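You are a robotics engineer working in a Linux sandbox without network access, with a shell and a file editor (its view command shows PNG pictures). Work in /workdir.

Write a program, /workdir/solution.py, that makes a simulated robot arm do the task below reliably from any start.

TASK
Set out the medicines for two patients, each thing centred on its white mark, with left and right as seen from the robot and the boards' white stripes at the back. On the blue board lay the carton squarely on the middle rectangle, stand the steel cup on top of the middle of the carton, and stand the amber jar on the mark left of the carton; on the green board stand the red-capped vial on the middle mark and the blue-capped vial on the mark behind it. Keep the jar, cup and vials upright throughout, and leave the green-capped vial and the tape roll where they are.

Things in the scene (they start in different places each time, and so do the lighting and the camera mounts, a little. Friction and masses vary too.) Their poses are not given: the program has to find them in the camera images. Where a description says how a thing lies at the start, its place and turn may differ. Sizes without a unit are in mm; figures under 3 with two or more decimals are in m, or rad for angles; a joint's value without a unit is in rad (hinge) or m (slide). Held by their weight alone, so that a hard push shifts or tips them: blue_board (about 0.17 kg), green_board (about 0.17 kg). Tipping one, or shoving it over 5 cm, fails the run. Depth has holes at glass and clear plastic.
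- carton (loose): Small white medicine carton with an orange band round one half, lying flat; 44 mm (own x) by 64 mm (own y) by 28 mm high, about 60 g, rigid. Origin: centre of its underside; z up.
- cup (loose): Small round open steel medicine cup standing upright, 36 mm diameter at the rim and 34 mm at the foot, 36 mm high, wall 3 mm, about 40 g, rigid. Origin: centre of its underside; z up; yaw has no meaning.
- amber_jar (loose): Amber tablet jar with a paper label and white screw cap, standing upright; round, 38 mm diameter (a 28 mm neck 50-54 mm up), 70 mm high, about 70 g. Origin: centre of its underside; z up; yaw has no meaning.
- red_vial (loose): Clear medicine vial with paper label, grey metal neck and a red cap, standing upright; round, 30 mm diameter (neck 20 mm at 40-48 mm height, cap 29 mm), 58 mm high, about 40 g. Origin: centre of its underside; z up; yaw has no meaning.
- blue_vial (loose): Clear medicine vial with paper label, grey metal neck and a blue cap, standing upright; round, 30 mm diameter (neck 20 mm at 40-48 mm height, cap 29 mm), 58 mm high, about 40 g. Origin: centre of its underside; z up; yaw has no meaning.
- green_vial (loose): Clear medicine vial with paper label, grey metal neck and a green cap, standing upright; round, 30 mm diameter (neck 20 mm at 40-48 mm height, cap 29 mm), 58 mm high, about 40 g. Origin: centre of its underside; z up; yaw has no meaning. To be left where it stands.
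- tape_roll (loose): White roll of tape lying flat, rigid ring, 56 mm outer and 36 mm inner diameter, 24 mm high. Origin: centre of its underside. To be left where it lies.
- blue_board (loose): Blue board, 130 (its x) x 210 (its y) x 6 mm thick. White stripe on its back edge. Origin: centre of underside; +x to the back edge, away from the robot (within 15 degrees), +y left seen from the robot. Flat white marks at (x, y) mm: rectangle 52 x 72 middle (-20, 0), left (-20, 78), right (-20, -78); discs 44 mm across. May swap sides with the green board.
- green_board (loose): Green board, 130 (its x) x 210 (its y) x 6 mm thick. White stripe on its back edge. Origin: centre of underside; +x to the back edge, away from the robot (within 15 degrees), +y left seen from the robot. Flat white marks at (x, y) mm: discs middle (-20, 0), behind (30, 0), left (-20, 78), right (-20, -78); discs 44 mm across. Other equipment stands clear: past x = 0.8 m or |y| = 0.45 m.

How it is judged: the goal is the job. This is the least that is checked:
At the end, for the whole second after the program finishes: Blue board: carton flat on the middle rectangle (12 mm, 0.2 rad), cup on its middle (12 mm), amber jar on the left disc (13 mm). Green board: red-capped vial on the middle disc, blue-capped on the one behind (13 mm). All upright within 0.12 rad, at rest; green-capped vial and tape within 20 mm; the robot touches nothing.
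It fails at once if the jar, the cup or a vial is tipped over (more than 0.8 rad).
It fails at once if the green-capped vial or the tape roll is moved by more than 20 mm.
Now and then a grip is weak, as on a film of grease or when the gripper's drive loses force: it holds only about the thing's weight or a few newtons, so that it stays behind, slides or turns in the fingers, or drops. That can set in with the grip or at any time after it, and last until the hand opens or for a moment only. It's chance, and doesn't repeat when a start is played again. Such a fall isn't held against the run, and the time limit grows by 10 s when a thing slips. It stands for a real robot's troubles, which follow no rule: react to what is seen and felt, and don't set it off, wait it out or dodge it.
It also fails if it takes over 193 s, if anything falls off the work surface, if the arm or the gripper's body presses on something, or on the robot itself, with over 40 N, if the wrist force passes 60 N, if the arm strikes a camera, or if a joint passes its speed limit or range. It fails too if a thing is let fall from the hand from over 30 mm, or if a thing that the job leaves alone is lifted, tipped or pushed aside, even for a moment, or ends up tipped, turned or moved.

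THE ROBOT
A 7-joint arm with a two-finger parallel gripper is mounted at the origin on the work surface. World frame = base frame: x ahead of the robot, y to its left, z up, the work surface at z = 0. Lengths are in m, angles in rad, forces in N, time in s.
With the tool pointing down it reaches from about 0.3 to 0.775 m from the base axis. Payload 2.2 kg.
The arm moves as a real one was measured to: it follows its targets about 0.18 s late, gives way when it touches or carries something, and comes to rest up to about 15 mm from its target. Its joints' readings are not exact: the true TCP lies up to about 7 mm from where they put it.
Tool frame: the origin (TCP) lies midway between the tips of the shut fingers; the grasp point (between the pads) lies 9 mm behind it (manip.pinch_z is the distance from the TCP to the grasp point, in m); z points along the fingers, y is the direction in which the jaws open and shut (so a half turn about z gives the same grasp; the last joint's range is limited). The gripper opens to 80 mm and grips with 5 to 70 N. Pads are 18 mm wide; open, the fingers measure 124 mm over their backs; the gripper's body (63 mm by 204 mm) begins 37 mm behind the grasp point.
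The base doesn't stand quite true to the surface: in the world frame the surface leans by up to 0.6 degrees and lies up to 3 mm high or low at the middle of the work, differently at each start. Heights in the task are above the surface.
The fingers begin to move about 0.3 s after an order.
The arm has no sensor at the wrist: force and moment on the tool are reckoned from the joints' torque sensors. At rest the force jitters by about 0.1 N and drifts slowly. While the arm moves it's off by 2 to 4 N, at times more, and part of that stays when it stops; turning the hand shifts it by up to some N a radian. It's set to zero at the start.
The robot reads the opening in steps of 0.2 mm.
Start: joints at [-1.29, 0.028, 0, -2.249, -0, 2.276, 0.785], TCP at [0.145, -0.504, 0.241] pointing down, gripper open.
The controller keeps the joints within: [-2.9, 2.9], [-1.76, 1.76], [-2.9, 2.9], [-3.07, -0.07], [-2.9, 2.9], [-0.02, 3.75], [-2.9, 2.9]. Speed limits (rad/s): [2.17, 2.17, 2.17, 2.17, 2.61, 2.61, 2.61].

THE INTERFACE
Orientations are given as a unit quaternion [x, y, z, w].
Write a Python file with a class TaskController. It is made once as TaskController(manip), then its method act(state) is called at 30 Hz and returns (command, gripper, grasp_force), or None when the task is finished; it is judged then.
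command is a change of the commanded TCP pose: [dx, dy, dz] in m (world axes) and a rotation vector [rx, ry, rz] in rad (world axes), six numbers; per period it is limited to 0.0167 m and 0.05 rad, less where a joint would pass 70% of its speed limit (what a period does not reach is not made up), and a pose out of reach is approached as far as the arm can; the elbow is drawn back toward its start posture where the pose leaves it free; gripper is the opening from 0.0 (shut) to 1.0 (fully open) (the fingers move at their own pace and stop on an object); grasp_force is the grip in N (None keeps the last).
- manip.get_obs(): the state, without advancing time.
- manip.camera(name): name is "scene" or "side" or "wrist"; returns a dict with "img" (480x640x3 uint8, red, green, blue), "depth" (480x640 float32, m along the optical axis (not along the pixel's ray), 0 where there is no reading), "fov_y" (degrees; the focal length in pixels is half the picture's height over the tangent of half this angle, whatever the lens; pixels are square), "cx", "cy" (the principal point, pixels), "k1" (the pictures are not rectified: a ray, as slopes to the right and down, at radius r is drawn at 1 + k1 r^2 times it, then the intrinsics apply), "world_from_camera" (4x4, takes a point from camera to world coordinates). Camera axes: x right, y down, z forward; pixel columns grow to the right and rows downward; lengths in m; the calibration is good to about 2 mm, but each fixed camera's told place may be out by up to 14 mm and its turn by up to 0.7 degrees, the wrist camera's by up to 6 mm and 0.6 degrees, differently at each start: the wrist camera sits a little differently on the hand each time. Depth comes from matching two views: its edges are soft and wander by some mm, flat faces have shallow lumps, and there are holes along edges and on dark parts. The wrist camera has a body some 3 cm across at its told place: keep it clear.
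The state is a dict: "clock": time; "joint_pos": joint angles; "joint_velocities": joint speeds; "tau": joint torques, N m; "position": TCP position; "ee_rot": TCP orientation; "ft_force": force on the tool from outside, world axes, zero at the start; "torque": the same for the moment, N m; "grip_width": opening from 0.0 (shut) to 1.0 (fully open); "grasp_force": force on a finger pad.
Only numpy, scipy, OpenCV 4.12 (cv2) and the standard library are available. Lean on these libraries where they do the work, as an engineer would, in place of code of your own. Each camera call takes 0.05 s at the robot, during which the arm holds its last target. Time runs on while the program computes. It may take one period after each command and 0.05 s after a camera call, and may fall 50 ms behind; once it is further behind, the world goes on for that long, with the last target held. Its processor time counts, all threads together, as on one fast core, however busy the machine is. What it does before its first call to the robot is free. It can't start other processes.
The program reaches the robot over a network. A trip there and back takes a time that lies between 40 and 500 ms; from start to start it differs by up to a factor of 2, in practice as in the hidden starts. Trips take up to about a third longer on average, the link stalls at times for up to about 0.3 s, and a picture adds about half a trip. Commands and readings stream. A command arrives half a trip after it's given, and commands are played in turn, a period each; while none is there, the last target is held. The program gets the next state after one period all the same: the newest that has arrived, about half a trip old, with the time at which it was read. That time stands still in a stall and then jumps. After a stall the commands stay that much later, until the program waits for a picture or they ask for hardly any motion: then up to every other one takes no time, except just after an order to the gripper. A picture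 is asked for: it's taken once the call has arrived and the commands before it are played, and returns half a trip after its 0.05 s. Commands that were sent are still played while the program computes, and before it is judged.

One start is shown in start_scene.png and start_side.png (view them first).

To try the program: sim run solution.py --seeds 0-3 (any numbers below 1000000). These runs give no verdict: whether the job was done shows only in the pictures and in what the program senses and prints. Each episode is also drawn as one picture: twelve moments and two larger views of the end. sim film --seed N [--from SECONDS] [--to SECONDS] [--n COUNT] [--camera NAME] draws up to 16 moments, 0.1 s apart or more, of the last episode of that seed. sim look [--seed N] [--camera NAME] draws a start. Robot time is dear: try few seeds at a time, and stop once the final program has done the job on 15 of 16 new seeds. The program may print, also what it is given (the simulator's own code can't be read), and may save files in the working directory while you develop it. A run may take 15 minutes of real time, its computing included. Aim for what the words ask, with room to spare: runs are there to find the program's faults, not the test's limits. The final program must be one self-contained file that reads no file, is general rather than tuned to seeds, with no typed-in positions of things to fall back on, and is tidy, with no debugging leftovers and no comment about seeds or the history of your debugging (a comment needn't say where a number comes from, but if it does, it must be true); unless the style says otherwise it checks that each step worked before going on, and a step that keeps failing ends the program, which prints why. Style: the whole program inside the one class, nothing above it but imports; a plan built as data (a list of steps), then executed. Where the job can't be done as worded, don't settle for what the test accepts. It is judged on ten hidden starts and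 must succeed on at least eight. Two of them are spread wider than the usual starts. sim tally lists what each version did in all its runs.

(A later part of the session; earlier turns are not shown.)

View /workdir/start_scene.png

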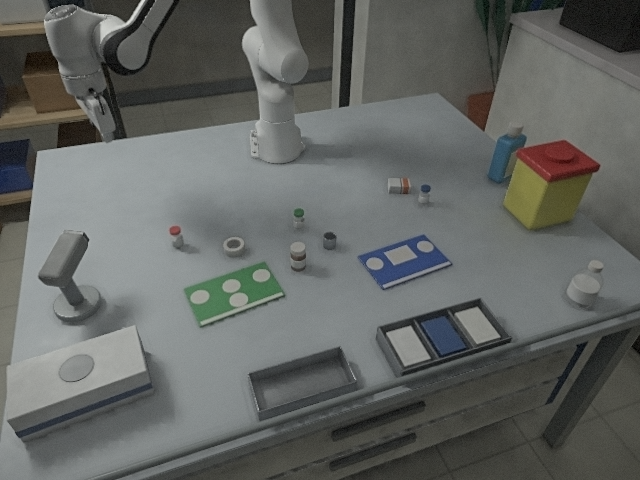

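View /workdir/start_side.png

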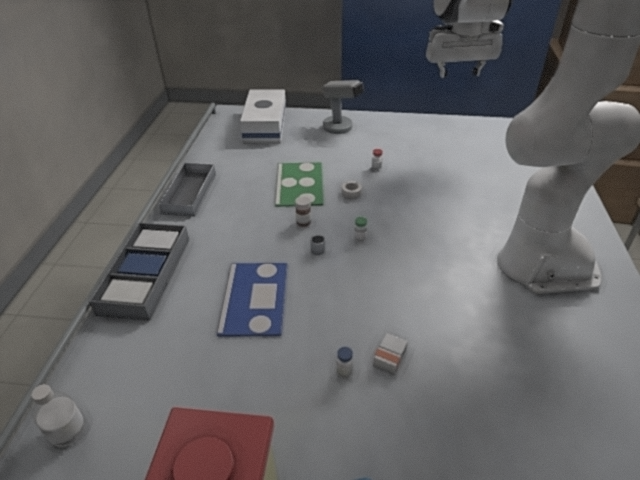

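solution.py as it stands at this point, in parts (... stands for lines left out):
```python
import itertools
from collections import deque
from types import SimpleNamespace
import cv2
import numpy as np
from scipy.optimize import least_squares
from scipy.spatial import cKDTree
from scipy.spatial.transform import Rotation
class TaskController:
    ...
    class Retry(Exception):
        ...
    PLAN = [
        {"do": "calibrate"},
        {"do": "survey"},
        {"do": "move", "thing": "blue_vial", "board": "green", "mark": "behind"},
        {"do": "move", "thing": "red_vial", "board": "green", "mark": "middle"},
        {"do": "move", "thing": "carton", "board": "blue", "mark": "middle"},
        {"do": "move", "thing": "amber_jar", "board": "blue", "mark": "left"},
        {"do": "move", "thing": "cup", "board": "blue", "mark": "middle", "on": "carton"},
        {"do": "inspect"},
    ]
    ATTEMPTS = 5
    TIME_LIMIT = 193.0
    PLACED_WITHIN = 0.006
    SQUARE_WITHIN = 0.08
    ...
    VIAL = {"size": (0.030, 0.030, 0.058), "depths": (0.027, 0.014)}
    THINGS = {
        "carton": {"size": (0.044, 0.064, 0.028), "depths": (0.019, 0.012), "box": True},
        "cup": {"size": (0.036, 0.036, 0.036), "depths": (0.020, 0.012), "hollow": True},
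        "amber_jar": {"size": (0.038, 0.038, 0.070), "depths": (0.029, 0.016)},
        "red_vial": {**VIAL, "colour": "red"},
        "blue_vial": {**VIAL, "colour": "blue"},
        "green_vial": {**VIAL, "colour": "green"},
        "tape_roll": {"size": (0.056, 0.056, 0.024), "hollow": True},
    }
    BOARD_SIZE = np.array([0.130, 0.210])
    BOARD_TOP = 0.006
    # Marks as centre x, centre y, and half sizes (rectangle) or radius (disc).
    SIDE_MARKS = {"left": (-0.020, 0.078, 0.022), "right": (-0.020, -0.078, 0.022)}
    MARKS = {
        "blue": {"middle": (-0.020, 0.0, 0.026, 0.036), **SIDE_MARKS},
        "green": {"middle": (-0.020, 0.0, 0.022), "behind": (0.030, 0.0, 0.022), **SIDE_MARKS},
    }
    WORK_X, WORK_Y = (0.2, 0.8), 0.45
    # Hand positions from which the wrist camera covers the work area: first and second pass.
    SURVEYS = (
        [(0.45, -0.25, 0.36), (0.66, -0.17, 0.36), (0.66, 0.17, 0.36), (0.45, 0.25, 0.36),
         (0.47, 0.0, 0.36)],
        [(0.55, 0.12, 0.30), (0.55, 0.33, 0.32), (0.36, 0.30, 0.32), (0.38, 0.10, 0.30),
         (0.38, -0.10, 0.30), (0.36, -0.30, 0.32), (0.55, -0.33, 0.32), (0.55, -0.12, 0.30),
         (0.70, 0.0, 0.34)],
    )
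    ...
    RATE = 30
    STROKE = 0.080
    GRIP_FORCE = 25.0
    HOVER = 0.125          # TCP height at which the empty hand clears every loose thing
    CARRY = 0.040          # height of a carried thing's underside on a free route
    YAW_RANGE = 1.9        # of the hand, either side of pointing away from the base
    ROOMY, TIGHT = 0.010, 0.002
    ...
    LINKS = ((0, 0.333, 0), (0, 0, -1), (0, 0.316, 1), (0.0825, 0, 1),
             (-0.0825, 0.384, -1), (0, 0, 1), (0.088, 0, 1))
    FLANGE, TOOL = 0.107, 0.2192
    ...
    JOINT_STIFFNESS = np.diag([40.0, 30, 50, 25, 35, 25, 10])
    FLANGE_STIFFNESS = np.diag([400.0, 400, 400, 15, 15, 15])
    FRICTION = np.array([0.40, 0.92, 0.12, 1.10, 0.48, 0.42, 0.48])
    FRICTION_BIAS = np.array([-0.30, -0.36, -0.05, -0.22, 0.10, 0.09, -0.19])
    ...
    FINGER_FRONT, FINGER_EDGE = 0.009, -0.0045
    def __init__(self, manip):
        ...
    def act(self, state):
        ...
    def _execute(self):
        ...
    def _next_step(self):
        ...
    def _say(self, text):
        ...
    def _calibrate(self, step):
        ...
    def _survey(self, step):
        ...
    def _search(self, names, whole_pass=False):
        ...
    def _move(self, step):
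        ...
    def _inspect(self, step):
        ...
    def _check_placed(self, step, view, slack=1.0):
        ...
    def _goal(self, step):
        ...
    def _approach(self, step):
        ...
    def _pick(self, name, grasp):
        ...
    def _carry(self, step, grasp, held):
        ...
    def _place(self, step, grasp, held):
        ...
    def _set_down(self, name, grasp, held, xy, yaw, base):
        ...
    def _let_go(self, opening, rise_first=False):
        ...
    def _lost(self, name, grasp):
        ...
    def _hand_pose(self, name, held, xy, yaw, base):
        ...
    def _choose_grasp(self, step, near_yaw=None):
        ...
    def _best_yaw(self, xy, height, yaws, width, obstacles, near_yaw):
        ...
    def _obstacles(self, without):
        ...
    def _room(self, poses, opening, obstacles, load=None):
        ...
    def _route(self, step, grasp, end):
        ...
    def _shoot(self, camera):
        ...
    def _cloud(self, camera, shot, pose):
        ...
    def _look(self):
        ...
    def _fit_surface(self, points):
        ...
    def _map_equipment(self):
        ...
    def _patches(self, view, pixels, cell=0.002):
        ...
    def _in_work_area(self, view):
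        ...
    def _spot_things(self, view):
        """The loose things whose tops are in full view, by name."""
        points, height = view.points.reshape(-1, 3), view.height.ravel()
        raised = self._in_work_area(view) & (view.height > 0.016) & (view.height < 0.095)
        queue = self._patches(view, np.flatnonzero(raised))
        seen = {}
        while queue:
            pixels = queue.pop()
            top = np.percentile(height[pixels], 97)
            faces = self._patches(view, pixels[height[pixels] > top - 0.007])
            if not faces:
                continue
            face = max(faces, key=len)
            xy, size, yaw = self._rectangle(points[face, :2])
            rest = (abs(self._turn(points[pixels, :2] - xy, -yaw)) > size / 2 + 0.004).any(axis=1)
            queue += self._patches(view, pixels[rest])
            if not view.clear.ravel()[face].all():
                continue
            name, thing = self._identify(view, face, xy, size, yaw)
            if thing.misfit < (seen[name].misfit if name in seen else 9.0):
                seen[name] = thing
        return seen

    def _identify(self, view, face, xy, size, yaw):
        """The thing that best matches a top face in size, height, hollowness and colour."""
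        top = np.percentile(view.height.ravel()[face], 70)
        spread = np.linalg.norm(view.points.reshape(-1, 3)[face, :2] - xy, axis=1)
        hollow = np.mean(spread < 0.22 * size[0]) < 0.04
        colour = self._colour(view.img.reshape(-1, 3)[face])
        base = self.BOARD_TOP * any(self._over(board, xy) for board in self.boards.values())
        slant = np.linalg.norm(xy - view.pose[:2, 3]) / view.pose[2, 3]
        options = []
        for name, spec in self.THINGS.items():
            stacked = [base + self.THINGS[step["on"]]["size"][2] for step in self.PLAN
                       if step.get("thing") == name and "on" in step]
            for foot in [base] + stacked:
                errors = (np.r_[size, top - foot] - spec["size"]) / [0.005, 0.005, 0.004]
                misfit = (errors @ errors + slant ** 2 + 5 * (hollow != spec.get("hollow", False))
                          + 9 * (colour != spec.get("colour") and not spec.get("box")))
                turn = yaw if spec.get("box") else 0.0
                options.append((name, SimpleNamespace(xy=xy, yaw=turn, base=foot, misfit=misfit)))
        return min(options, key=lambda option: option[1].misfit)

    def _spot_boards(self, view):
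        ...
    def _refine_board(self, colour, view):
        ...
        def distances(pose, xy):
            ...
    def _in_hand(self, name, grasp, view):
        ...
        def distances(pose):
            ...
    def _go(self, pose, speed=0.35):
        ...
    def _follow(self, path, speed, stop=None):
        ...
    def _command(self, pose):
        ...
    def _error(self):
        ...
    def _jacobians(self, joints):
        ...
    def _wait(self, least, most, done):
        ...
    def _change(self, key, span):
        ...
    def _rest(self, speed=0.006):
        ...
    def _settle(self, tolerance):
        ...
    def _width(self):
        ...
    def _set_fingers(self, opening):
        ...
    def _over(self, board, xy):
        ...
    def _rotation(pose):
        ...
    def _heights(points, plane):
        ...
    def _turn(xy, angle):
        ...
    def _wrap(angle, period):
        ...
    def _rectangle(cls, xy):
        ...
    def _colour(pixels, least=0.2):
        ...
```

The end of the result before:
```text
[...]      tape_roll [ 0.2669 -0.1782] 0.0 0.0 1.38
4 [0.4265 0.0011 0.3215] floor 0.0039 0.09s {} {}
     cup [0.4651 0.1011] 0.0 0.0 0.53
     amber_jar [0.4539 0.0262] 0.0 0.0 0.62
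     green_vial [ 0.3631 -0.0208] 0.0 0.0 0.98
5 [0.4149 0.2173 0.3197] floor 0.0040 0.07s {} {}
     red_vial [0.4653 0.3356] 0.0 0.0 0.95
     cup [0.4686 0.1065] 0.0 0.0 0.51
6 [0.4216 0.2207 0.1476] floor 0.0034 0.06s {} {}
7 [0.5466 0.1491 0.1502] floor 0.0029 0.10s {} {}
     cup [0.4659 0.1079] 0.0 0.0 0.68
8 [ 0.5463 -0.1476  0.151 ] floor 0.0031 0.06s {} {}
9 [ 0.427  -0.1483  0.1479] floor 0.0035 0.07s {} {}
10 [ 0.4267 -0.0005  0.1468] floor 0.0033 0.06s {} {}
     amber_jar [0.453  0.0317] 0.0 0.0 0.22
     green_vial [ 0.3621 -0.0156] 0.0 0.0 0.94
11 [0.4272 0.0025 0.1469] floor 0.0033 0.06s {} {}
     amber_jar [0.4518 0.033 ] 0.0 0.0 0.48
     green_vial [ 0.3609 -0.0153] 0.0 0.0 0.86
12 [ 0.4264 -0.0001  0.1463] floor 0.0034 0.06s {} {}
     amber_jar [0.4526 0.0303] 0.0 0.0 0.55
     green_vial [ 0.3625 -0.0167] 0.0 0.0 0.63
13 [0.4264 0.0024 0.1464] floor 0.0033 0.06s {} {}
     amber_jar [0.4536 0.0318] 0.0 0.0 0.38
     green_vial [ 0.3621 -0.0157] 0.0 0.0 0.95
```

```bash
cd /workdir; cat > dev/wrap.py <<'E'

import pickle
np.set_printoptions(precision=4,suppress=True,linewidth=200)
Base=TaskController
class TaskController(Base):
    def __init__(s,m):
        super().__init__(m); s.L=[]; s.P=[]; s.id=None; s.ev=[]
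    def act(s,st):
        try: r=super().act(st)
        except Exception:
            import traceback; traceback.print_exc(); print(traceback.format_exc()); r=None
        s.L.append((dict(st),s.ref.copy(),s.opening))
        if r is None: pickle.dump((s.L,s.P),open(f'/workdir/data/run_{s.id}.pkl','wb'))
        return r
    def _shoot(s,c):
        r=super()._shoot(c)
        if s.id is None: s.id=int(r['img'].sum())%100000; print('id',s.id)
        s.P.append((c,r,dict(s.state),len(s.L))); return r
    def _survey(s,st):
        yield from super()._survey(st)
        s._say(f'shift {s.mount_shift*1e3} trip {np.median(s.trips):.2f} eq {len(s.equipment)} '+' '.join(f'{n}{t.xy.round(3)}' for n,t in {**s.things,**s.boards}.items()))
    def _settle(s,tol):
        t=s.state['clock']; s.errs=[]; s.rec=True
        yield from super()._settle(tol)
        s._say(f'  settle {s.state["clock"]-t:.1f}s err {(s._error()*1e3).round(1)} trim {(s.trim*1e3).round(1)}')
    def _pick(s,n,g):
        s._say(f'pick {n} pic {len(s.P)-1} '+' '.join(f'{k}={v:.3f}' for k,v in vars(g).items() if k in('room','yaw','place_yaw','opening','release','depth','width')))
        return (yield from super()._pick(n,g))
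    def _in_hand(s,n,g,v):
        h=super()._in_hand(n,g,v)
        s._say(f'  in hand pic {len(s.P)-1} w {s._width()*1e3:.1f} f {s.state["grasp_force"]:.1f} '+(str(h) if h is None else f'x {h.x*1e3:.1f} top {h.top*1e3:.1f} pitch {h.pitch:.3f}')); return h
    def _route(s,*a):
        r=super()._route(*a)
        if len(r)>1: s._say('  HIGH route')
        return r
E
cat > dev/go.sh <<'E'
cd /workdir; cat solution.py dev/wrap.py > dev/dbg.py; sim run dev/dbg.py --seeds $1 2>&1 | tee -a dev/all.log
E
time bash dev/go.sh 1,4
```

```text
seed 1: stopped at 193.01 s: out of time (193.01 s, 0.55 s of it while the program computed)
  peaks (forces smoothed over 0.04 s; joint_speed as a share of its limit): {'wrist_N': 2.76, 'joint_speed': 0.59}
  printed:
    id 61413
    [  11.2 s] shift [2.6397 3.3326 0.4847] trip 0.19 eq 249 blue_vial[ 0.524 -0.054] carton[ 0.394 -0.224] green_vial[ 0.364 -0.022] tape_roll[ 0.264 -0.179] cup[0.467 0.1  ] red_vial[0.467 0.335] amber_jar[0.456 0.026] green[ 0.71  -0.152] blue[0.65  0.111]
    [  13.3 s] pick blue_vial pic 8 room=0.017 yaw=-0.175 place_yaw=-0.201 opening=0.058 release=0.058 width=0.030 depth=0.027
    [  15.4 s]   settle 0.6s err [  0.2   1.3   0.6   5.2   0.6 -15.7] trim [0. 0. 0. 0. 0. 0.]
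    [  17.6 s]   in hand pic 9 w 29.1 f 25.0 x -3.0 top -26.3 pitch 0.032
    [  20.2 s]   in hand pic 10 w 29.1 f 25.0 x -3.0 top -26.0 pitch 0.032
    [  24.0 s]   settle 3.1s err [ 0.5  1.1 -0.   1.2 -2.2  2.7] trim [ 0.1 -1.5  1.1 -1.7  0.3 -1.8]
    [  27.5 s] blue_vial is in place, 1.2 mm and 0.00 rad off
    [  30.6 s] pick red_vial pic 12 room=0.017 yaw=0.698 place_yaw=-0.195 opening=0.058 release=0.058 width=0.030 depth=0.027
    [  33.9 s]   settle 1.9s err [ 0.7 -0.7 -0.5 -4.1 -2.3  5.7] trim [-1.   1.1  0.1  2.4  4.8 -0.1]
    [  36.1 s]   in hand pic 13 w 28.9 f 25.0 x -3.1 top -25.7 pitch 0.031
    [  40.1 s]   in hand pic 14 w 28.9 f 25.0 x -3.1 top -25.7 pitch 0.034
    [  42.1 s]   settle 1.3s err [ 0.6  0.3 -0.5  5.6 -2.6  2.8] trim [ 0.2 -0.1  0.4 -4.4  3.3 -3.5]
    [  45.6 s] red_vial is in place, 1.4 mm and 0.00 rad off
    [  47.8 s] pick carton pic 16 room=0.017 yaw=-1.116 place_yaw=1.620 opening=0.072 release=0.072 width=0.044 depth=0.019
    [  50.0 s]   settle 0.6s err [ 0.9 -0.2  0.4  7.5 -5.6  0.6] trim [ 0.2 -0.1  0.4 -4.4  3.3 -3.5]
    [  52.1 s]   in hand pic 17 w 43.4 f 25.0 x -2.2 top -19.0 pitch 0.009
    [  56.2 s]   in hand pic 18 w 43.4 f 25.0 x -2.1 top -19.0 pitch 0.005
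    [  58.3 s]   settle 1.4s err [-0.2  0.7 -0.7 -9.  -2.  -6.2] trim [-0.4 -0.2  1.8  3.9  1.6  5.8]
    [  62.0 s] carton is in place, 0.4 mm and 0.01 rad off
    [  64.3 s] pick amber_jar pic 20 room=0.017 yaw=0.524 place_yaw=1.107 opening=0.066 release=0.066 width=0.038 depth=0.029
    [  66.1 s]   settle 0.6s err [  0.    1.4  -0.9   2.5   0.6 -10.4] trim [-0.4 -0.2  1.8  3.9  1.6  5.8]
    [  68.3 s]   in hand pic 21 w 37.1 f 25.0 x -0.8 top -27.4 pitch 0.013
    [  71.0 s]   in hand pic 22 w 37.1 f 25.0 x -0.8 top -27.3 pitch 0.014
    [  73.0 s]   settle 1.3s err [-0.1  0.4 -0.9 -4.9 -0.1  6.3] trim [ 0.3  0.8  1.6  7.4  2.6 -2.7]
    [  76.4 s] amber_jar is in place, 0.4 mm and 0.00 rad off
    [  78.5 s] pick cup pic 24 room=0.016 yaw=0.175 place_yaw=0.757 opening=0.064 release=0.064 width=0.036 depth=0.020
    [  80.6 s]   settle 0.6s err [-0.6  0.5 -0.9 -1.6 -0.7  0.6] trim [ 0.3  0.8  1.6  7.4  2.6 -2.7]
    [  82.8 s]   in hand pic 25 w 34.7 f 25.0 x -0.4 top -19.0 pitch -0.021
    [  84.9 s]   in hand pic 26 w 34.7 f 25.0 x -0.4 top -19.1 pitch -0.020
    [  86.2 s]   settle 0.6s err [-0.  -0.3 -1.  -8.9 -1.6  2.6] trim [ 0.3  0.8  1.6  7.4  2.6 -2.7]
    [  89.3 s] cup is in place, 2.1 mm and 0.00 rad off
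    [  91.2 s] amber_jar is in place, 1.7 mm and 0.00 rad off
    [  91.2 s] cup is in place, 3.4 mm and 0.00 rad off
    [  93.5 s] blue_vial is in place, 1.8 mm and 0.00 rad off
    [  93.5 s] red_vial is in place, 1.5 mm and 0.00 rad off
    [  93.5 s] inspect: carton is not standing on its mark
    [ 118.6 s] move carton: cannot find carton
    [ 143.8 s] move carton: cannot find carton
    [ 169.4 s] move carton: cannot find carton
seed 4: stopped at 193.01 s: out of time (193.01 s, 0.51 s of it while the program computed)
  peaks (forces smoothed over 0.04 s; joint_speed as a share of its limit): {'wrist_N': 2.83, 'joint_speed': 0.64}
  printed:
    id 38309
    [  12.7 s] shift [-0.4169 -0.6681 -5.1191] trip 0.28 eq 226 tape_roll[ 0.489 -0.355] amber_jar[ 0.43 -0.05] red_vial[ 0.374 -0.24 ] carton[ 0.558 -0.113] cup[0.515 0.012] green_vial[0.432 0.253] blue_vial[0.374 0.295] green[ 0.656 -0.283] blue[0.658 0.112]
    [  15.4 s] pick blue_vial pic 8 room=0.017 yaw=0.175 place_yaw=-0.430 opening=0.058 release=0.058 width=0.030 depth=0.027
    [  17.5 s]   settle 0.7s err [-0.4  0.5  1.  -3.8 -3.3  2.3] trim [0. 0. 0. 0. 0. 0.]
    [  19.9 s]   in hand pic 9 w 29.1 f 25.0 x -4.3 top -27.7 pitch 0.040
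    [  25.2 s]   in hand pic 10 w 29.1 f 25.0 x -4.5 top -27.5 pitch 0.043
    [  27.1 s]   settle 1.3s err [-0.6 -0.8  0.5  8.4 -2.1  0.6] trim [ 0.3 -0.4  0.9 -3.5  0.8 -2.3]
    [  31.0 s] blue_vial is in place, 1.6 mm and 0.00 rad off
    [  33.4 s] pick red_vial pic 12 room=0.017 yaw=-0.524 place_yaw=-0.250 opening=0.058 release=0.058 width=0.030 depth=0.027
    [  35.5 s]   settle 0.7s err [ 0.6  0.5 -0.2  6.4 -1.7 -9.3] trim [ 0.3 -0.4  0.9 -3.5  0.8 -2.3]
    [  37.9 s]   in hand pic 13 w 28.9 f 25.0 x -2.8 top -26.4 pitch 0.031
    [  40.7 s]   in hand pic 14 w 28.9 f 25.0 x -2.8 top -26.3 pitch 0.034
    [  42.0 s]   settle 0.7s err [-0.1 -0.7 -0.6  6.1  0.   2.6] trim [ 0.3 -0.4  0.9 -3.5  0.8 -2.3]
    [  45.8 s] red_vial is in place, 0.7 mm and 0.00 rad off
    [  48.5 s] pick carton pic 16 room=0.017 yaw=1.157 place_yaw=1.563 opening=0.072 release=0.072 width=0.044 depth=0.019
    [  50.8 s]   settle 0.7s err [-0.5  0.4 -0.6 14.2  2.6 -0.9] trim [ 0.3 -0.4  0.9 -3.5  0.8 -2.3]
    [  53.3 s]   in hand pic 17 w 43.4 f 25.0 x 1.1 top -18.8 pitch -0.000
    [  56.0 s]   in hand pic 18 w 43.4 f 25.0 x 1.0 top -18.7 pitch 0.005
    [  58.1 s]   settle 1.4s err [-0.3  0.3  0.7  4.4  1.8  1.6] trim [ 0.1  0.3  1.2  3.   2.8 -2. ]
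    [  62.1 s] carton is in place, 0.2 mm and 0.01 rad off
    [  65.1 s] pick amber_jar pic 20 room=0.017 yaw=-0.175 place_yaw=1.049 opening=0.066 release=0.066 width=0.038 depth=0.029
    [  67.0 s]   settle 0.6s err [ 0.1  0.6 -0.1  2.4 -3.1 -0.4] trim [ 0.1  0.3  1.2  3.   2.8 -2. ]
    [  69.5 s]   in hand pic 21 w 37.1 f 25.0 x -2.5 top -28.7 pitch 0.033
    [  72.8 s]   in hand pic 22 w 37.1 f 25.0 x -2.4 top -28.5 pitch 0.033
    [  74.9 s]   settle 1.4s err [-0.  -0.9  0.2 -4.8 -0.7 -0.2] trim [-0.2  0.8  1.3  7.8  5.1  0.1]
    [  78.7 s] amber_jar is in place, 0.1 mm and 0.00 rad off
    [  81.1 s] pick cup pic 24 room=0.016 yaw=0.000 place_yaw=0.699 opening=0.064 release=0.064 width=0.036 depth=0.020
    [  83.4 s]   settle 0.7s err [ 0.1 -0.1 -0.6 -3.5 -4.  -0.5] trim [-0.2  0.8  1.3  7.8  5.1  0.1]
    [  85.8 s]   in hand pic 25 w 35.2 f 24.9 x 1.0 top -20.1 pitch -0.016
    [  87.9 s]   in hand pic 26 w 35.2 f 24.9 x 1.0 top -20.2 pitch -0.025
    [  89.7 s]   settle 1.2s err [-0.7 -0.3 -0.5  7.   1.8 -4.2] trim [ 0.7  1.5  1.3  7.1  0.7 -1.4]
    [  93.2 s] cup is in place, 2.4 mm and 0.00 rad off
    [  95.3 s] amber_jar is in place, 2.0 mm and 0.00 rad off
    [  95.3 s] cup is in place, 4.1 mm and 0.00 rad off
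    [  98.1 s] blue_vial is in place, 2.5 mm and 0.00 rad off
    [  98.1 s] red_vial is in place, 1.2 mm and 0.00 rad off
    [  98.1 s] inspect: carton is not standing on its mark
    [ 113.1 s] move carton: it is not where it was last seen
    [ 129.0 s] move carton: it is not where it was last seen
    [ 157.3 s] move carton: cannot find carton
    [ 185.1 s] move carton: cannot find carton
seed 1 drawn, picture: /workdir/pics/film_5_1.png
seed 4 drawn, picture: /workdir/pics/film_5_4.png
2 run

real	3m59.377s
user	0m0.054s
sys	0m0.010s
```

```bash
cd /workdir; cat > dev/pv.py <<'E'
import pickle,cv2,numpy as np,sys
L,P=pickle.load(open(f'data/run_{sys.argv[1]}.pkl','rb'))
ims=[]
for i in map(int,sys.argv[2:]):
    im=P[i][1]['img'][...,::-1].copy();cv2.putText(im,f"{i} t={P[i][2]['clock']:.1f}",(5,20),0,.7,(0,255,255),2);ims.append(im)
while len(ims)%3: ims.append(ims[0]*0)
cv2.imwrite('m.png',np.vstack([np.hstack(ims[i:i+3]) for i in range(0,len(ims),3)]))
E
python3 dev/pv.py 38309 9 10 14 18 22 26 27 28 29
```

View /workdir/m.png

View /workdir/pics/film_5_4.png

```text
Traceback (most recent call last):
  File "/workdir/dev/pv.py", line 2, in <module>
    L,P=pickle.load(open(f'data/run_{sys.argv[1]}.pkl','rb'))
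                    ~~~~^^^^^^^^^^^^^^^^^^^^^^^^^^^^^^^^^^^^
FileNotFoundError: [Errno 2] No such file or directory: 'data/run_38309.pkl'
```

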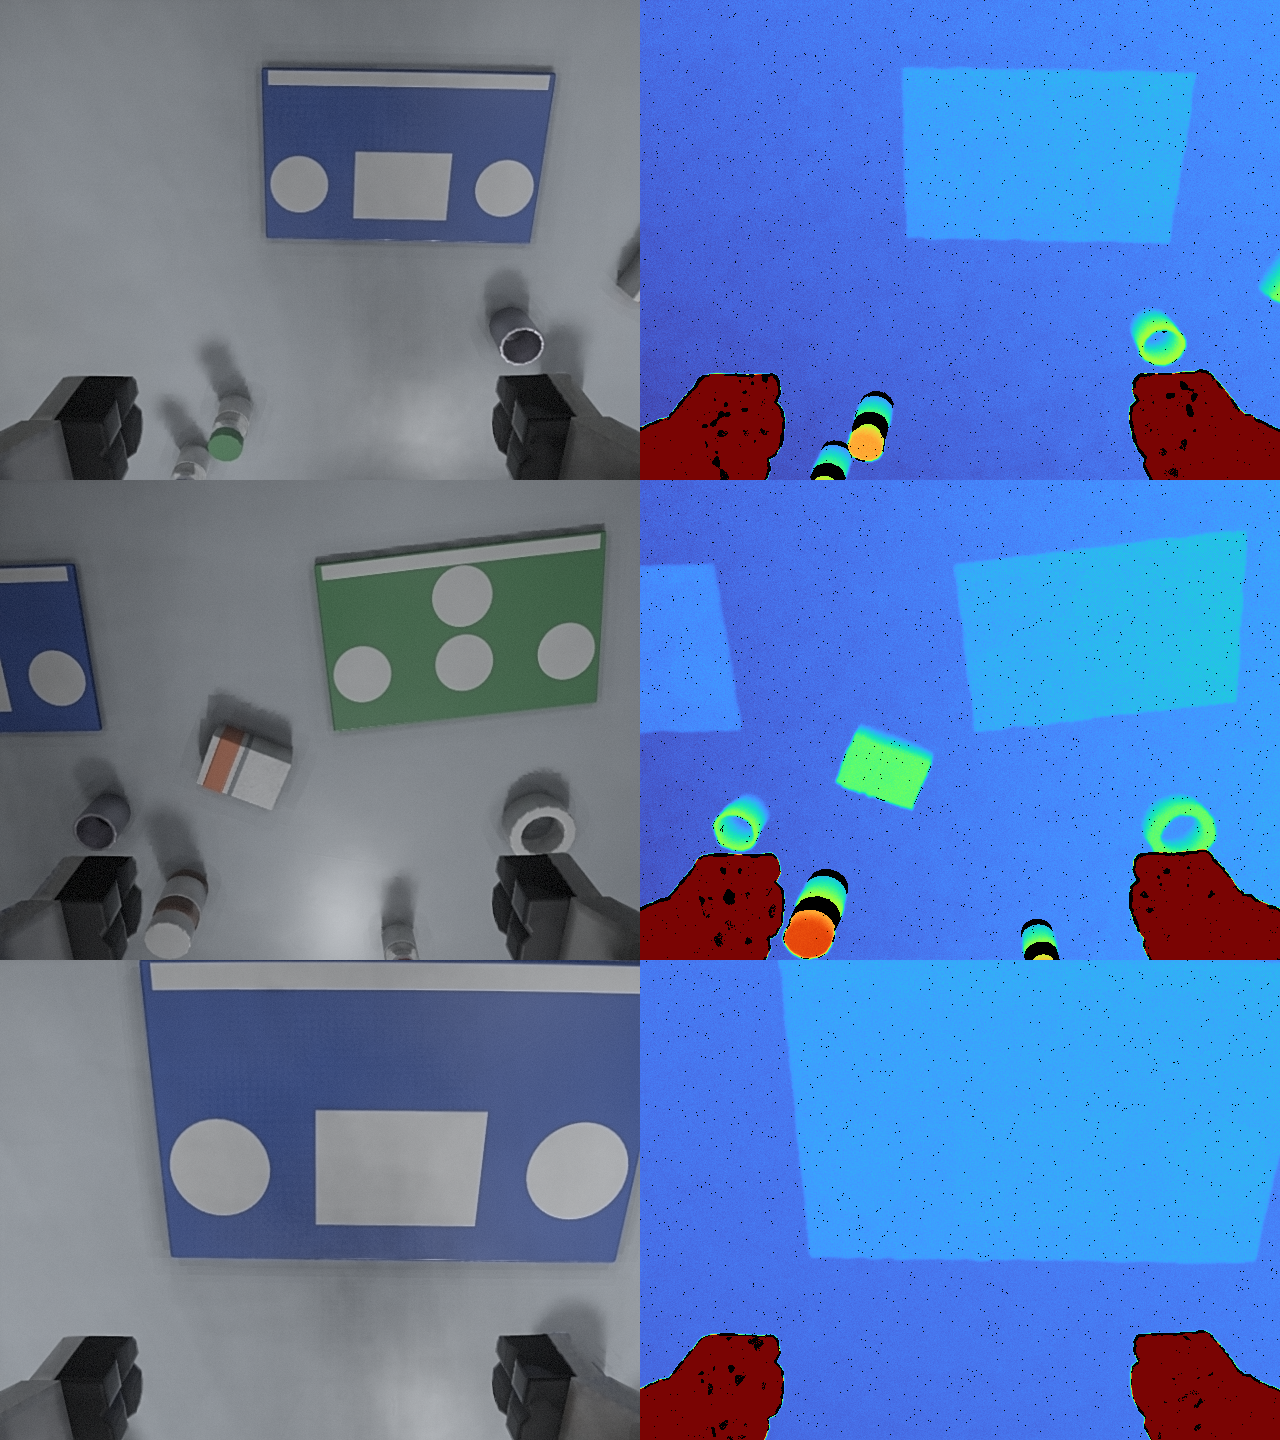

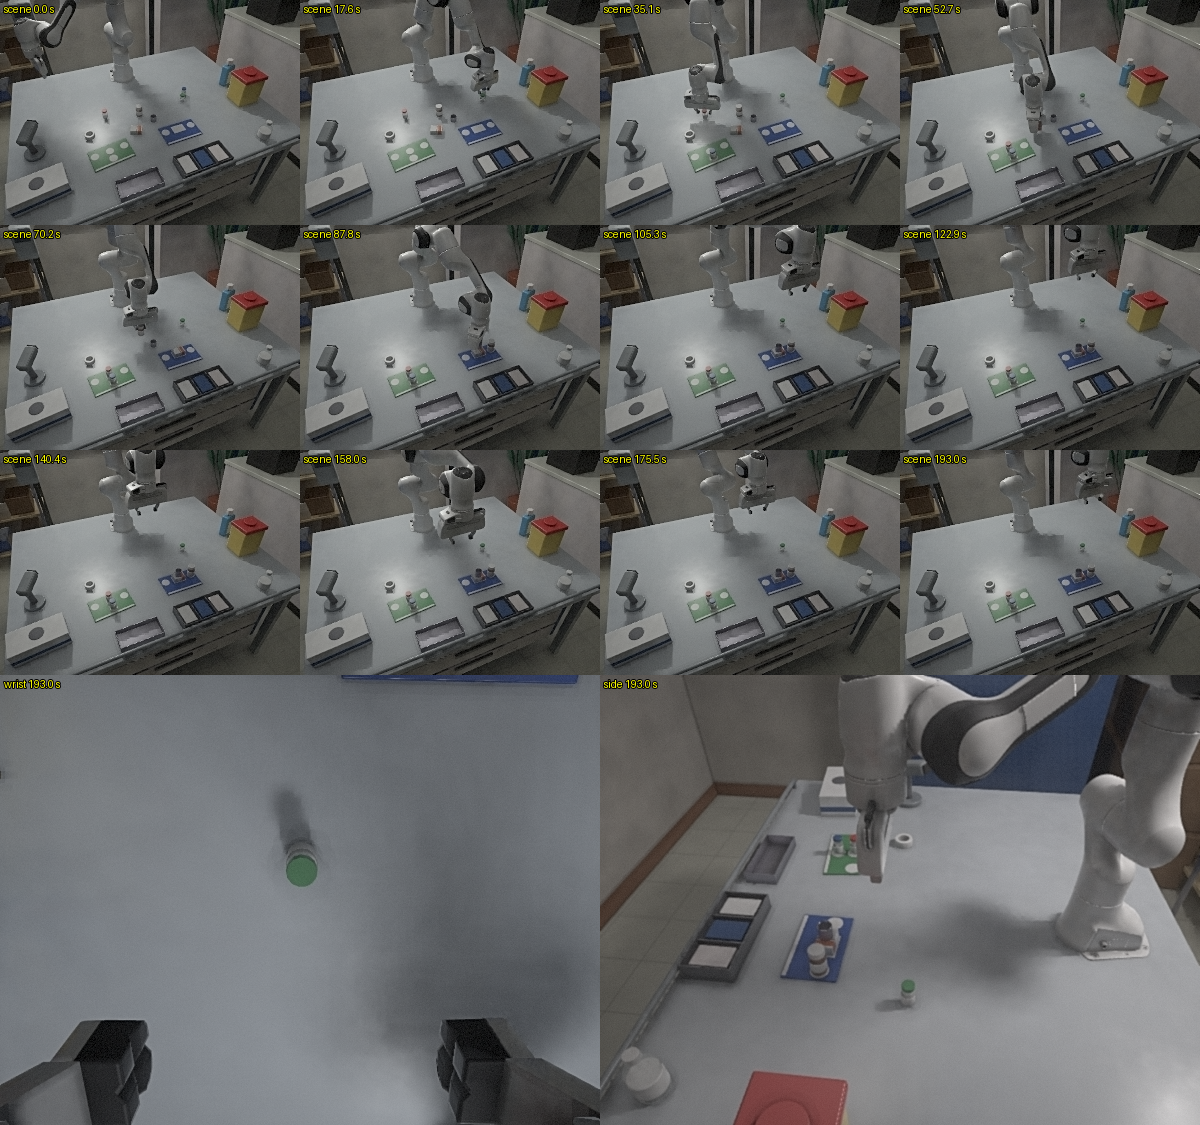

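```bash
cd /workdir; python3 - <<'E'
s=open('solution.py').read()
old=s[s.index("            rest = (abs(self._turn(points[pixels"):s.index("        return seen\n")]
new='''            name, thing = self._identify(view, face, xy, size, yaw)
            rest = (abs(self._turn(points[pixels, :2] - xy, -yaw)) > size / 2 + 0.004).any(axis=1)
            if thing.misfit < self.MISFIT and thing.base > self.BOARD_TOP:
                rest |= height[pixels] < thing.base + 0.005
            queue += self._patches(view, pixels[rest])
            if (view.clear.ravel()[face].all()
                    and thing.misfit < (seen[name].misfit if name in seen else self.MISFIT)):
                seen[name] = thing
'''
s=s.replace(old,new).replace("    WORK_X, WORK_Y","    MISFIT = 9.0           # the most by which a top face may differ from its thing\n    WORK_X, WORK_Y")
s=s.replace("5 * (hollow != spec.get(\"hollow\", False))","3 * (hollow != spec.get(\"hollow\", False))")
open('solution.py','w').write(s)
s=open('dev/wrap.py').read()
s=s.replace("        s.L.append","        if st['clock']>160: r=None; print('DEV STOP')\n        s.L.append")
open('dev/wrap.py','w').write(s)
E
time bash dev/go.sh 10-13 | grep -v settle
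```

```text
seed 10: stopped at 106.89 s: the program stopped with an error, or used up its computing time (106.89 s, 0.75 s of it while the program computed)
  peaks (forces smoothed over 0.04 s; joint_speed as a share of its limit): {'wrist_N': 3.52, 'joint_speed': 0.55}
  printed:
    Traceback (most recent call last):
      File "/workdir/dev/dbg.py", line 844, in act
        if r is None: pickle.dump((s.L,s.P),open(f'/workdir/data/run_{s.id}.pkl','wb'))
                      ~~~~~~~~~~~^^^^^^^^^^^^^^^^^^^^^^^^^^^^^^^^^^^^^^^^^^^^^^^^^^^^^^
    OSError: [Errno 27] File too large
    id 1144
    [  11.3 s] shift [ 3.9879  2.8679 -2.7995] trip 0.19 eq 239 green_vial[ 0.472 -0.119] red_vial[ 0.427 -0.437] amber_jar[ 0.415 -0.264] carton[0.503 0.195] blue_vial[0.458 0.059] tape_roll[0.406 0.355] cup[0.334 0.323] blue[ 0.603 -0.254] green[0.628 0.281]
    [  13.3 s] pick blue_vial pic 8 room=0.017 yaw=0.175 place_yaw=0.481 opening=0.058 release=0.058 width=0.030 depth=0.027
    [  17.5 s]   in hand pic 9 w 29.1 f 25.0 x -3.2 top -26.7 pitch 0.040
    [  20.4 s]   in hand pic 10 w 29.1 f 25.0 x -3.3 top -26.7 pitch 0.041
    [  25.7 s] blue_vial is in place, 1.1 mm and 0.00 rad off
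    [  29.4 s] pick red_vial pic 12 room=0.017 yaw=-1.047 place_yaw=0.488 opening=0.058 release=0.058 width=0.030 depth=0.027
    [  34.5 s]   in hand pic 13 w 28.9 f 25.0 x -2.0 top -25.1 pitch 0.035
    [  39.5 s]   in hand pic 14 w 28.9 f 25.0 x -2.1 top -24.9 pitch 0.040
    [  44.9 s] red_vial is in place, 1.0 mm and 0.00 rad off
    [  46.8 s] pick carton pic 16 room=0.017 yaw=1.222 place_yaw=-1.704 opening=0.072 release=0.072 width=0.044 depth=0.019
    [  51.2 s]   in hand pic 17 w 43.4 f 25.0 x -1.0 top -18.4 pitch -0.001
    [  55.5 s]   in hand pic 18 w 43.4 f 25.0 x -0.8 top -18.5 pitch -0.009
    [  61.3 s] carton is in place, 0.6 mm and 0.02 rad off
    [  63.6 s] pick amber_jar pic 20 room=0.017 yaw=-0.524 place_yaw=-1.170 opening=0.066 release=0.066 width=0.038 depth=0.029
    [  69.0 s]   in hand pic 21 w 0.5 f 0.0 None
    [  71.1 s] move amber_jar: it stayed behind when the hand rose
    [  72.1 s] pick amber_jar pic 22 room=0.017 yaw=-0.524 place_yaw=-1.170 opening=0.066 release=0.066 width=0.038 depth=0.029
    [  77.5 s]   in hand pic 23 w 37.1 f 25.0 x -3.4 top -27.5 pitch 0.023
    [  80.0 s]   in hand pic 24 w 37.1 f 25.0 x -3.5 top -27.5 pitch 0.027
    [  84.8 s] amber_jar is in place, 0.4 mm and 0.00 rad off
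    [  87.9 s] pick cup pic 26 room=0.016 yaw=0.698 place_yaw=-0.823 opening=0.064 release=0.064 width=0.036 depth=0.020
    [  92.2 s]   in hand pic 27 w 33.7 f 24.9 x -1.0 top -20.6 pitch -0.024
    [  97.0 s]   in hand pic 28 w 33.7 f 24.9 x -1.0 top -20.3 pitch -0.030
    [ 101.9 s] cup is in place, 1.5 mm and 0.00 rad off
    [ 103.8 s] carton is in place, 1.0 mm and 0.00 rad off
    [ 103.8 s] amber_jar is in place, 1.2 mm and 0.00 rad off
    [ 103.8 s] cup is in place, 0.9 mm and 0.00 rad off
    [ 106.8 s] blue_vial is in place, 2.2 mm and 0.00 rad off
    [ 106.8 s] red_vial is in place, 1.1 mm and 0.00 rad off
    [ 106.8 s] the medicines are set out
seed 11: stopped at 115.07 s: the program stopped with an error, or used up its computing time (115.07 s, 0.78 s of it while the program computed)
  peaks (forces smoothed over 0.04 s; joint_speed as a share of its limit): {'wrist_N': 4.36, 'joint_speed': 0.55}
  printed:
    Traceback (most recent call last):
      File "/workdir/dev/dbg.py", line 844, in act
        if r is None: pickle.dump((s.L,s.P),open(f'/workdir/data/run_{s.id}.pkl','wb'))
                      ~~~~~~~~~~~^^^^^^^^^^^^^^^^^^^^^^^^^^^^^^^^^^^^^^^^^^^^^^^^^^^^^^
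    OSError: [Errno 27] File too large
    id 88616
    [  11.7 s] shift [ 5.3013 -1.907  -2.3838] trip 0.23 eq 233 cup[ 0.524 -0.233] green_vial[ 0.355 -0.268] tape_roll[ 0.361 -0.381] amber_jar[ 0.563 -0.131] carton[0.443 0.008] red_vial[0.412 0.32 ] blue_vial[0.331 0.354] green[ 0.625 -0.328] blue[0.694 0.134]
    [  14.5 s] pick blue_vial pic 8 room=0.017 yaw=0.873 place_yaw=-0.500 opening=0.058 release=0.058 width=0.030 depth=0.027
    [  18.9 s]   in hand pic 9 w 29.1 f 25.0 x -3.5 top -26.0 pitch 0.042
    [  24.3 s]   in hand pic 10 w 29.1 f 25.0 x -3.6 top -25.8 pitch 0.045
    [  31.2 s] blue_vial is in place, 0.8 mm and 0.00 rad off
    [  34.8 s] pick red_vial pic 12 room=0.017 yaw=0.698 place_yaw=-0.491 opening=0.058 release=0.058 width=0.030 depth=0.027
    [  39.2 s]   in hand pic 13 w 28.9 f 25.0 x -2.4 top -25.9 pitch 0.042
    [  44.3 s]   in hand pic 14 w 28.1 f 25.0 x -2.3 top -15.4 pitch 0.042
    [  50.3 s] red_vial is in place, 1.5 mm and 0.00 rad off
    [  53.2 s] pick carton pic 16 room=0.017 yaw=1.109 place_yaw=1.385 opening=0.072 release=0.072 width=0.044 depth=0.019
    [  57.7 s]   in hand pic 17 w 43.4 f 24.9 x 1.3 top -20.2 pitch 0.005
    [  60.4 s]   in hand pic 18 w 43.4 f 24.9 x 1.4 top -20.1 pitch 0.003
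    [  67.7 s] carton is in place, 1.2 mm and 0.01 rad off
    [  70.6 s] pick amber_jar pic 20 room=0.017 yaw=-0.175 place_yaw=0.697 opening=0.066 release=0.066 width=0.038 depth=0.029
    [  75.6 s]   in hand pic 21 w 0.5 f 0.0 None
    [  77.8 s] move amber_jar: it stayed behind when the hand rose
    [  78.8 s] pick amber_jar pic 22 room=0.017 yaw=-0.175 place_yaw=0.697 opening=0.066 release=0.066 width=0.038 depth=0.029
    [  83.0 s]   in hand pic 23 w 37.1 f 25.0 x -2.4 top -28.4 pitch 0.040
    [  83.0 s]   HIGH route
    [  87.7 s]   in hand pic 24 w 37.1 f 25.0 x -2.4 top -28.2 pitch 0.041
    [  93.0 s] amber_jar is in place, 0.4 mm and 0.00 rad off
    [  96.0 s] pick cup pic 26 room=0.016 yaw=-0.349 place_yaw=0.521 opening=0.064 release=0.064 width=0.036 depth=0.020
    [ 101.2 s]   in hand pic 27 w 34.4 f 25.0 x 0.4 top -19.1 pitch -0.010
    [ 104.7 s]   in hand pic 28 w 34.4 f 25.0 x 0.3 top -18.9 pitch -0.007
    [ 110.0 s] cup is in place, 2.6 mm and 0.00 rad off
    [ 112.0 s] carton is in place, 1.4 mm and 0.00 rad off
    [ 112.0 s] amber_jar is in place, 1.5 mm and 0.00 rad off
    [ 112.0 s] cup is in place, 2.2 mm and 0.00 rad off
    [ 115.0 s] blue_vial is in place, 1.8 mm and 0.00 rad off
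    [ 115.0 s] red_vial is in place, 2.0 mm and 0.00 rad off
    [ 115.0 s] the medicines are set out
seed 12: ran (56.36 s, 0.33 s of it while the program computed)
  peaks (forces smoothed over 0.04 s; joint_speed as a share of its limit): {'wrist_N': 30.37, 'joint_speed': 0.68}
  printed:
    id 54314
    [  11.5 s] shift [-1.7311 -0.2587  3.0273] trip 0.22 eq 258 cup[ 0.529 -0.105] amber_jar[ 0.453 -0.226] blue_vial[ 0.407 -0.137] carton[0.502 0.002] green_vial[0.428 0.198] red_vial[0.431 0.124] tape_roll[0.365 0.348] green[ 0.699 -0.193] blue[0.667 0.206]
    [  13.8 s] pick blue_vial pic 8 room=0.017 yaw=-0.349 place_yaw=-0.195 opening=0.058 release=0.058 width=0.030 depth=0.027
    [  18.0 s]   in hand pic 9 w 29.1 f 25.0 x -2.7 top -27.1 pitch 0.051
    [  21.2 s]   in hand pic 10 w 29.1 f 25.0 x -2.8 top -26.9 pitch 0.056
    [  26.6 s] blue_vial is in place, 2.2 mm and 0.00 rad off
    [  29.4 s] pick red_vial pic 12 room=0.017 yaw=0.698 place_yaw=-0.189 opening=0.058 release=0.058 width=0.030 depth=0.027
    [  33.9 s]   in hand pic 13 w 28.9 f 25.0 x -2.7 top -26.6 pitch 0.035
    [  37.4 s]   in hand pic 14 w 28.9 f 25.0 x -7.6 top -20.8 pitch 0.865
    [  49.3 s] move red_vial: the work surface is not in view
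    [  51.8 s] move red_vial: the work surface is not in view
    [  53.0 s] move red_vial: the work surface is not in view
    [  53.9 s] move red_vial: the work surface is not in view
    [  54.9 s] move red_vial: the work surface is not in view
    [  54.9 s] giving up: 'move red_vial' failed 5 times (the work surface is not in view)
seed 13: stopped at 152.98 s: the program stopped with an error, or used up its computing time (152.98 s, 0.25 s of it while the program computed)
  peaks (forces smoothed over 0.04 s; joint_speed as a share of its limit): {'wrist_N': 4.86, 'joint_speed': 0.65}
  printed:
    Traceback (most recent call last):
      File "/workdir/dev/dbg.py", line 844, in act
        if r is None: pickle.dump((s.L,s.P),open(f'/workdir/data/run_{s.id}.pkl','wb'))
                      ~~~~~~~~~~~^^^^^^^^^^^^^^^^^^^^^^^^^^^^^^^^^^^^^^^^^^^^^^^^^^^^^^
    OSError: [Errno 27] File too large
    id 78081
    [  11.5 s] shift [ 0.8982 -3.3558  1.7538] trip 0.22 eq 256 red_vial[ 0.484 -0.374] tape_roll[ 0.453 -0.041] carton[ 0.43  -0.169] cup[ 0.387 -0.276] amber_jar[0.437 0.042] green_vial[0.444 0.386] blue_vial[0.384 0.331] blue[ 0.633 -0.218] green[0.563 0.257]
    [  14.2 s] pick blue_vial pic 8 room=0.017 yaw=0.698 place_yaw=0.394 opening=0.058 release=0.058 width=0.030 depth=0.027
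    [  18.4 s]   in hand pic 9 w 29.1 f 25.0 x -4.1 top -25.5 pitch 0.052
    [  21.0 s]   in hand pic 10 w 29.1 f 25.0 x -4.2 top -26.9 pitch 0.052
    [  27.1 s] blue_vial is in place, 2.8 mm and 0.00 rad off
    [  30.6 s] pick red_vial pic 12 room=0.017 yaw=-0.698 place_yaw=0.404 opening=0.058 release=0.058 width=0.030 depth=0.027
    [  35.6 s]   in hand pic 13 w 28.9 f 25.0 x -3.9 top -25.2 pitch 0.040
    [  40.2 s]   in hand pic 14 w 28.9 f 25.0 x 3.0 top -7.8 pitch 0.903
    [  48.4 s] move red_vial: red_vial is not standing on its mark
    [  75.0 s] move red_vial: cannot find red_vial
    [ 101.0 s] move red_vial: cannot find red_vial
    [ 127.0 s] move red_vial: cannot find red_vial
    [ 152.9 s] move red_vial: cannot find red_vial
    [ 152.9 s] giving up: 'move red_vial' failed 5 times (cannot find red_vial)
seed 10 drawn, picture: /workdir/pics/film_9_10.png
seed 11 drawn, picture: /workdir/pics/film_9_11.png
seed 12 drawn, picture: /workdir/pics/film_9_12.png
seed 13 drawn, picture: /workdir/pics/film_9_13.png
4 run

real	3m26.340s
user	0m0.066s
sys	0m0.028s
```

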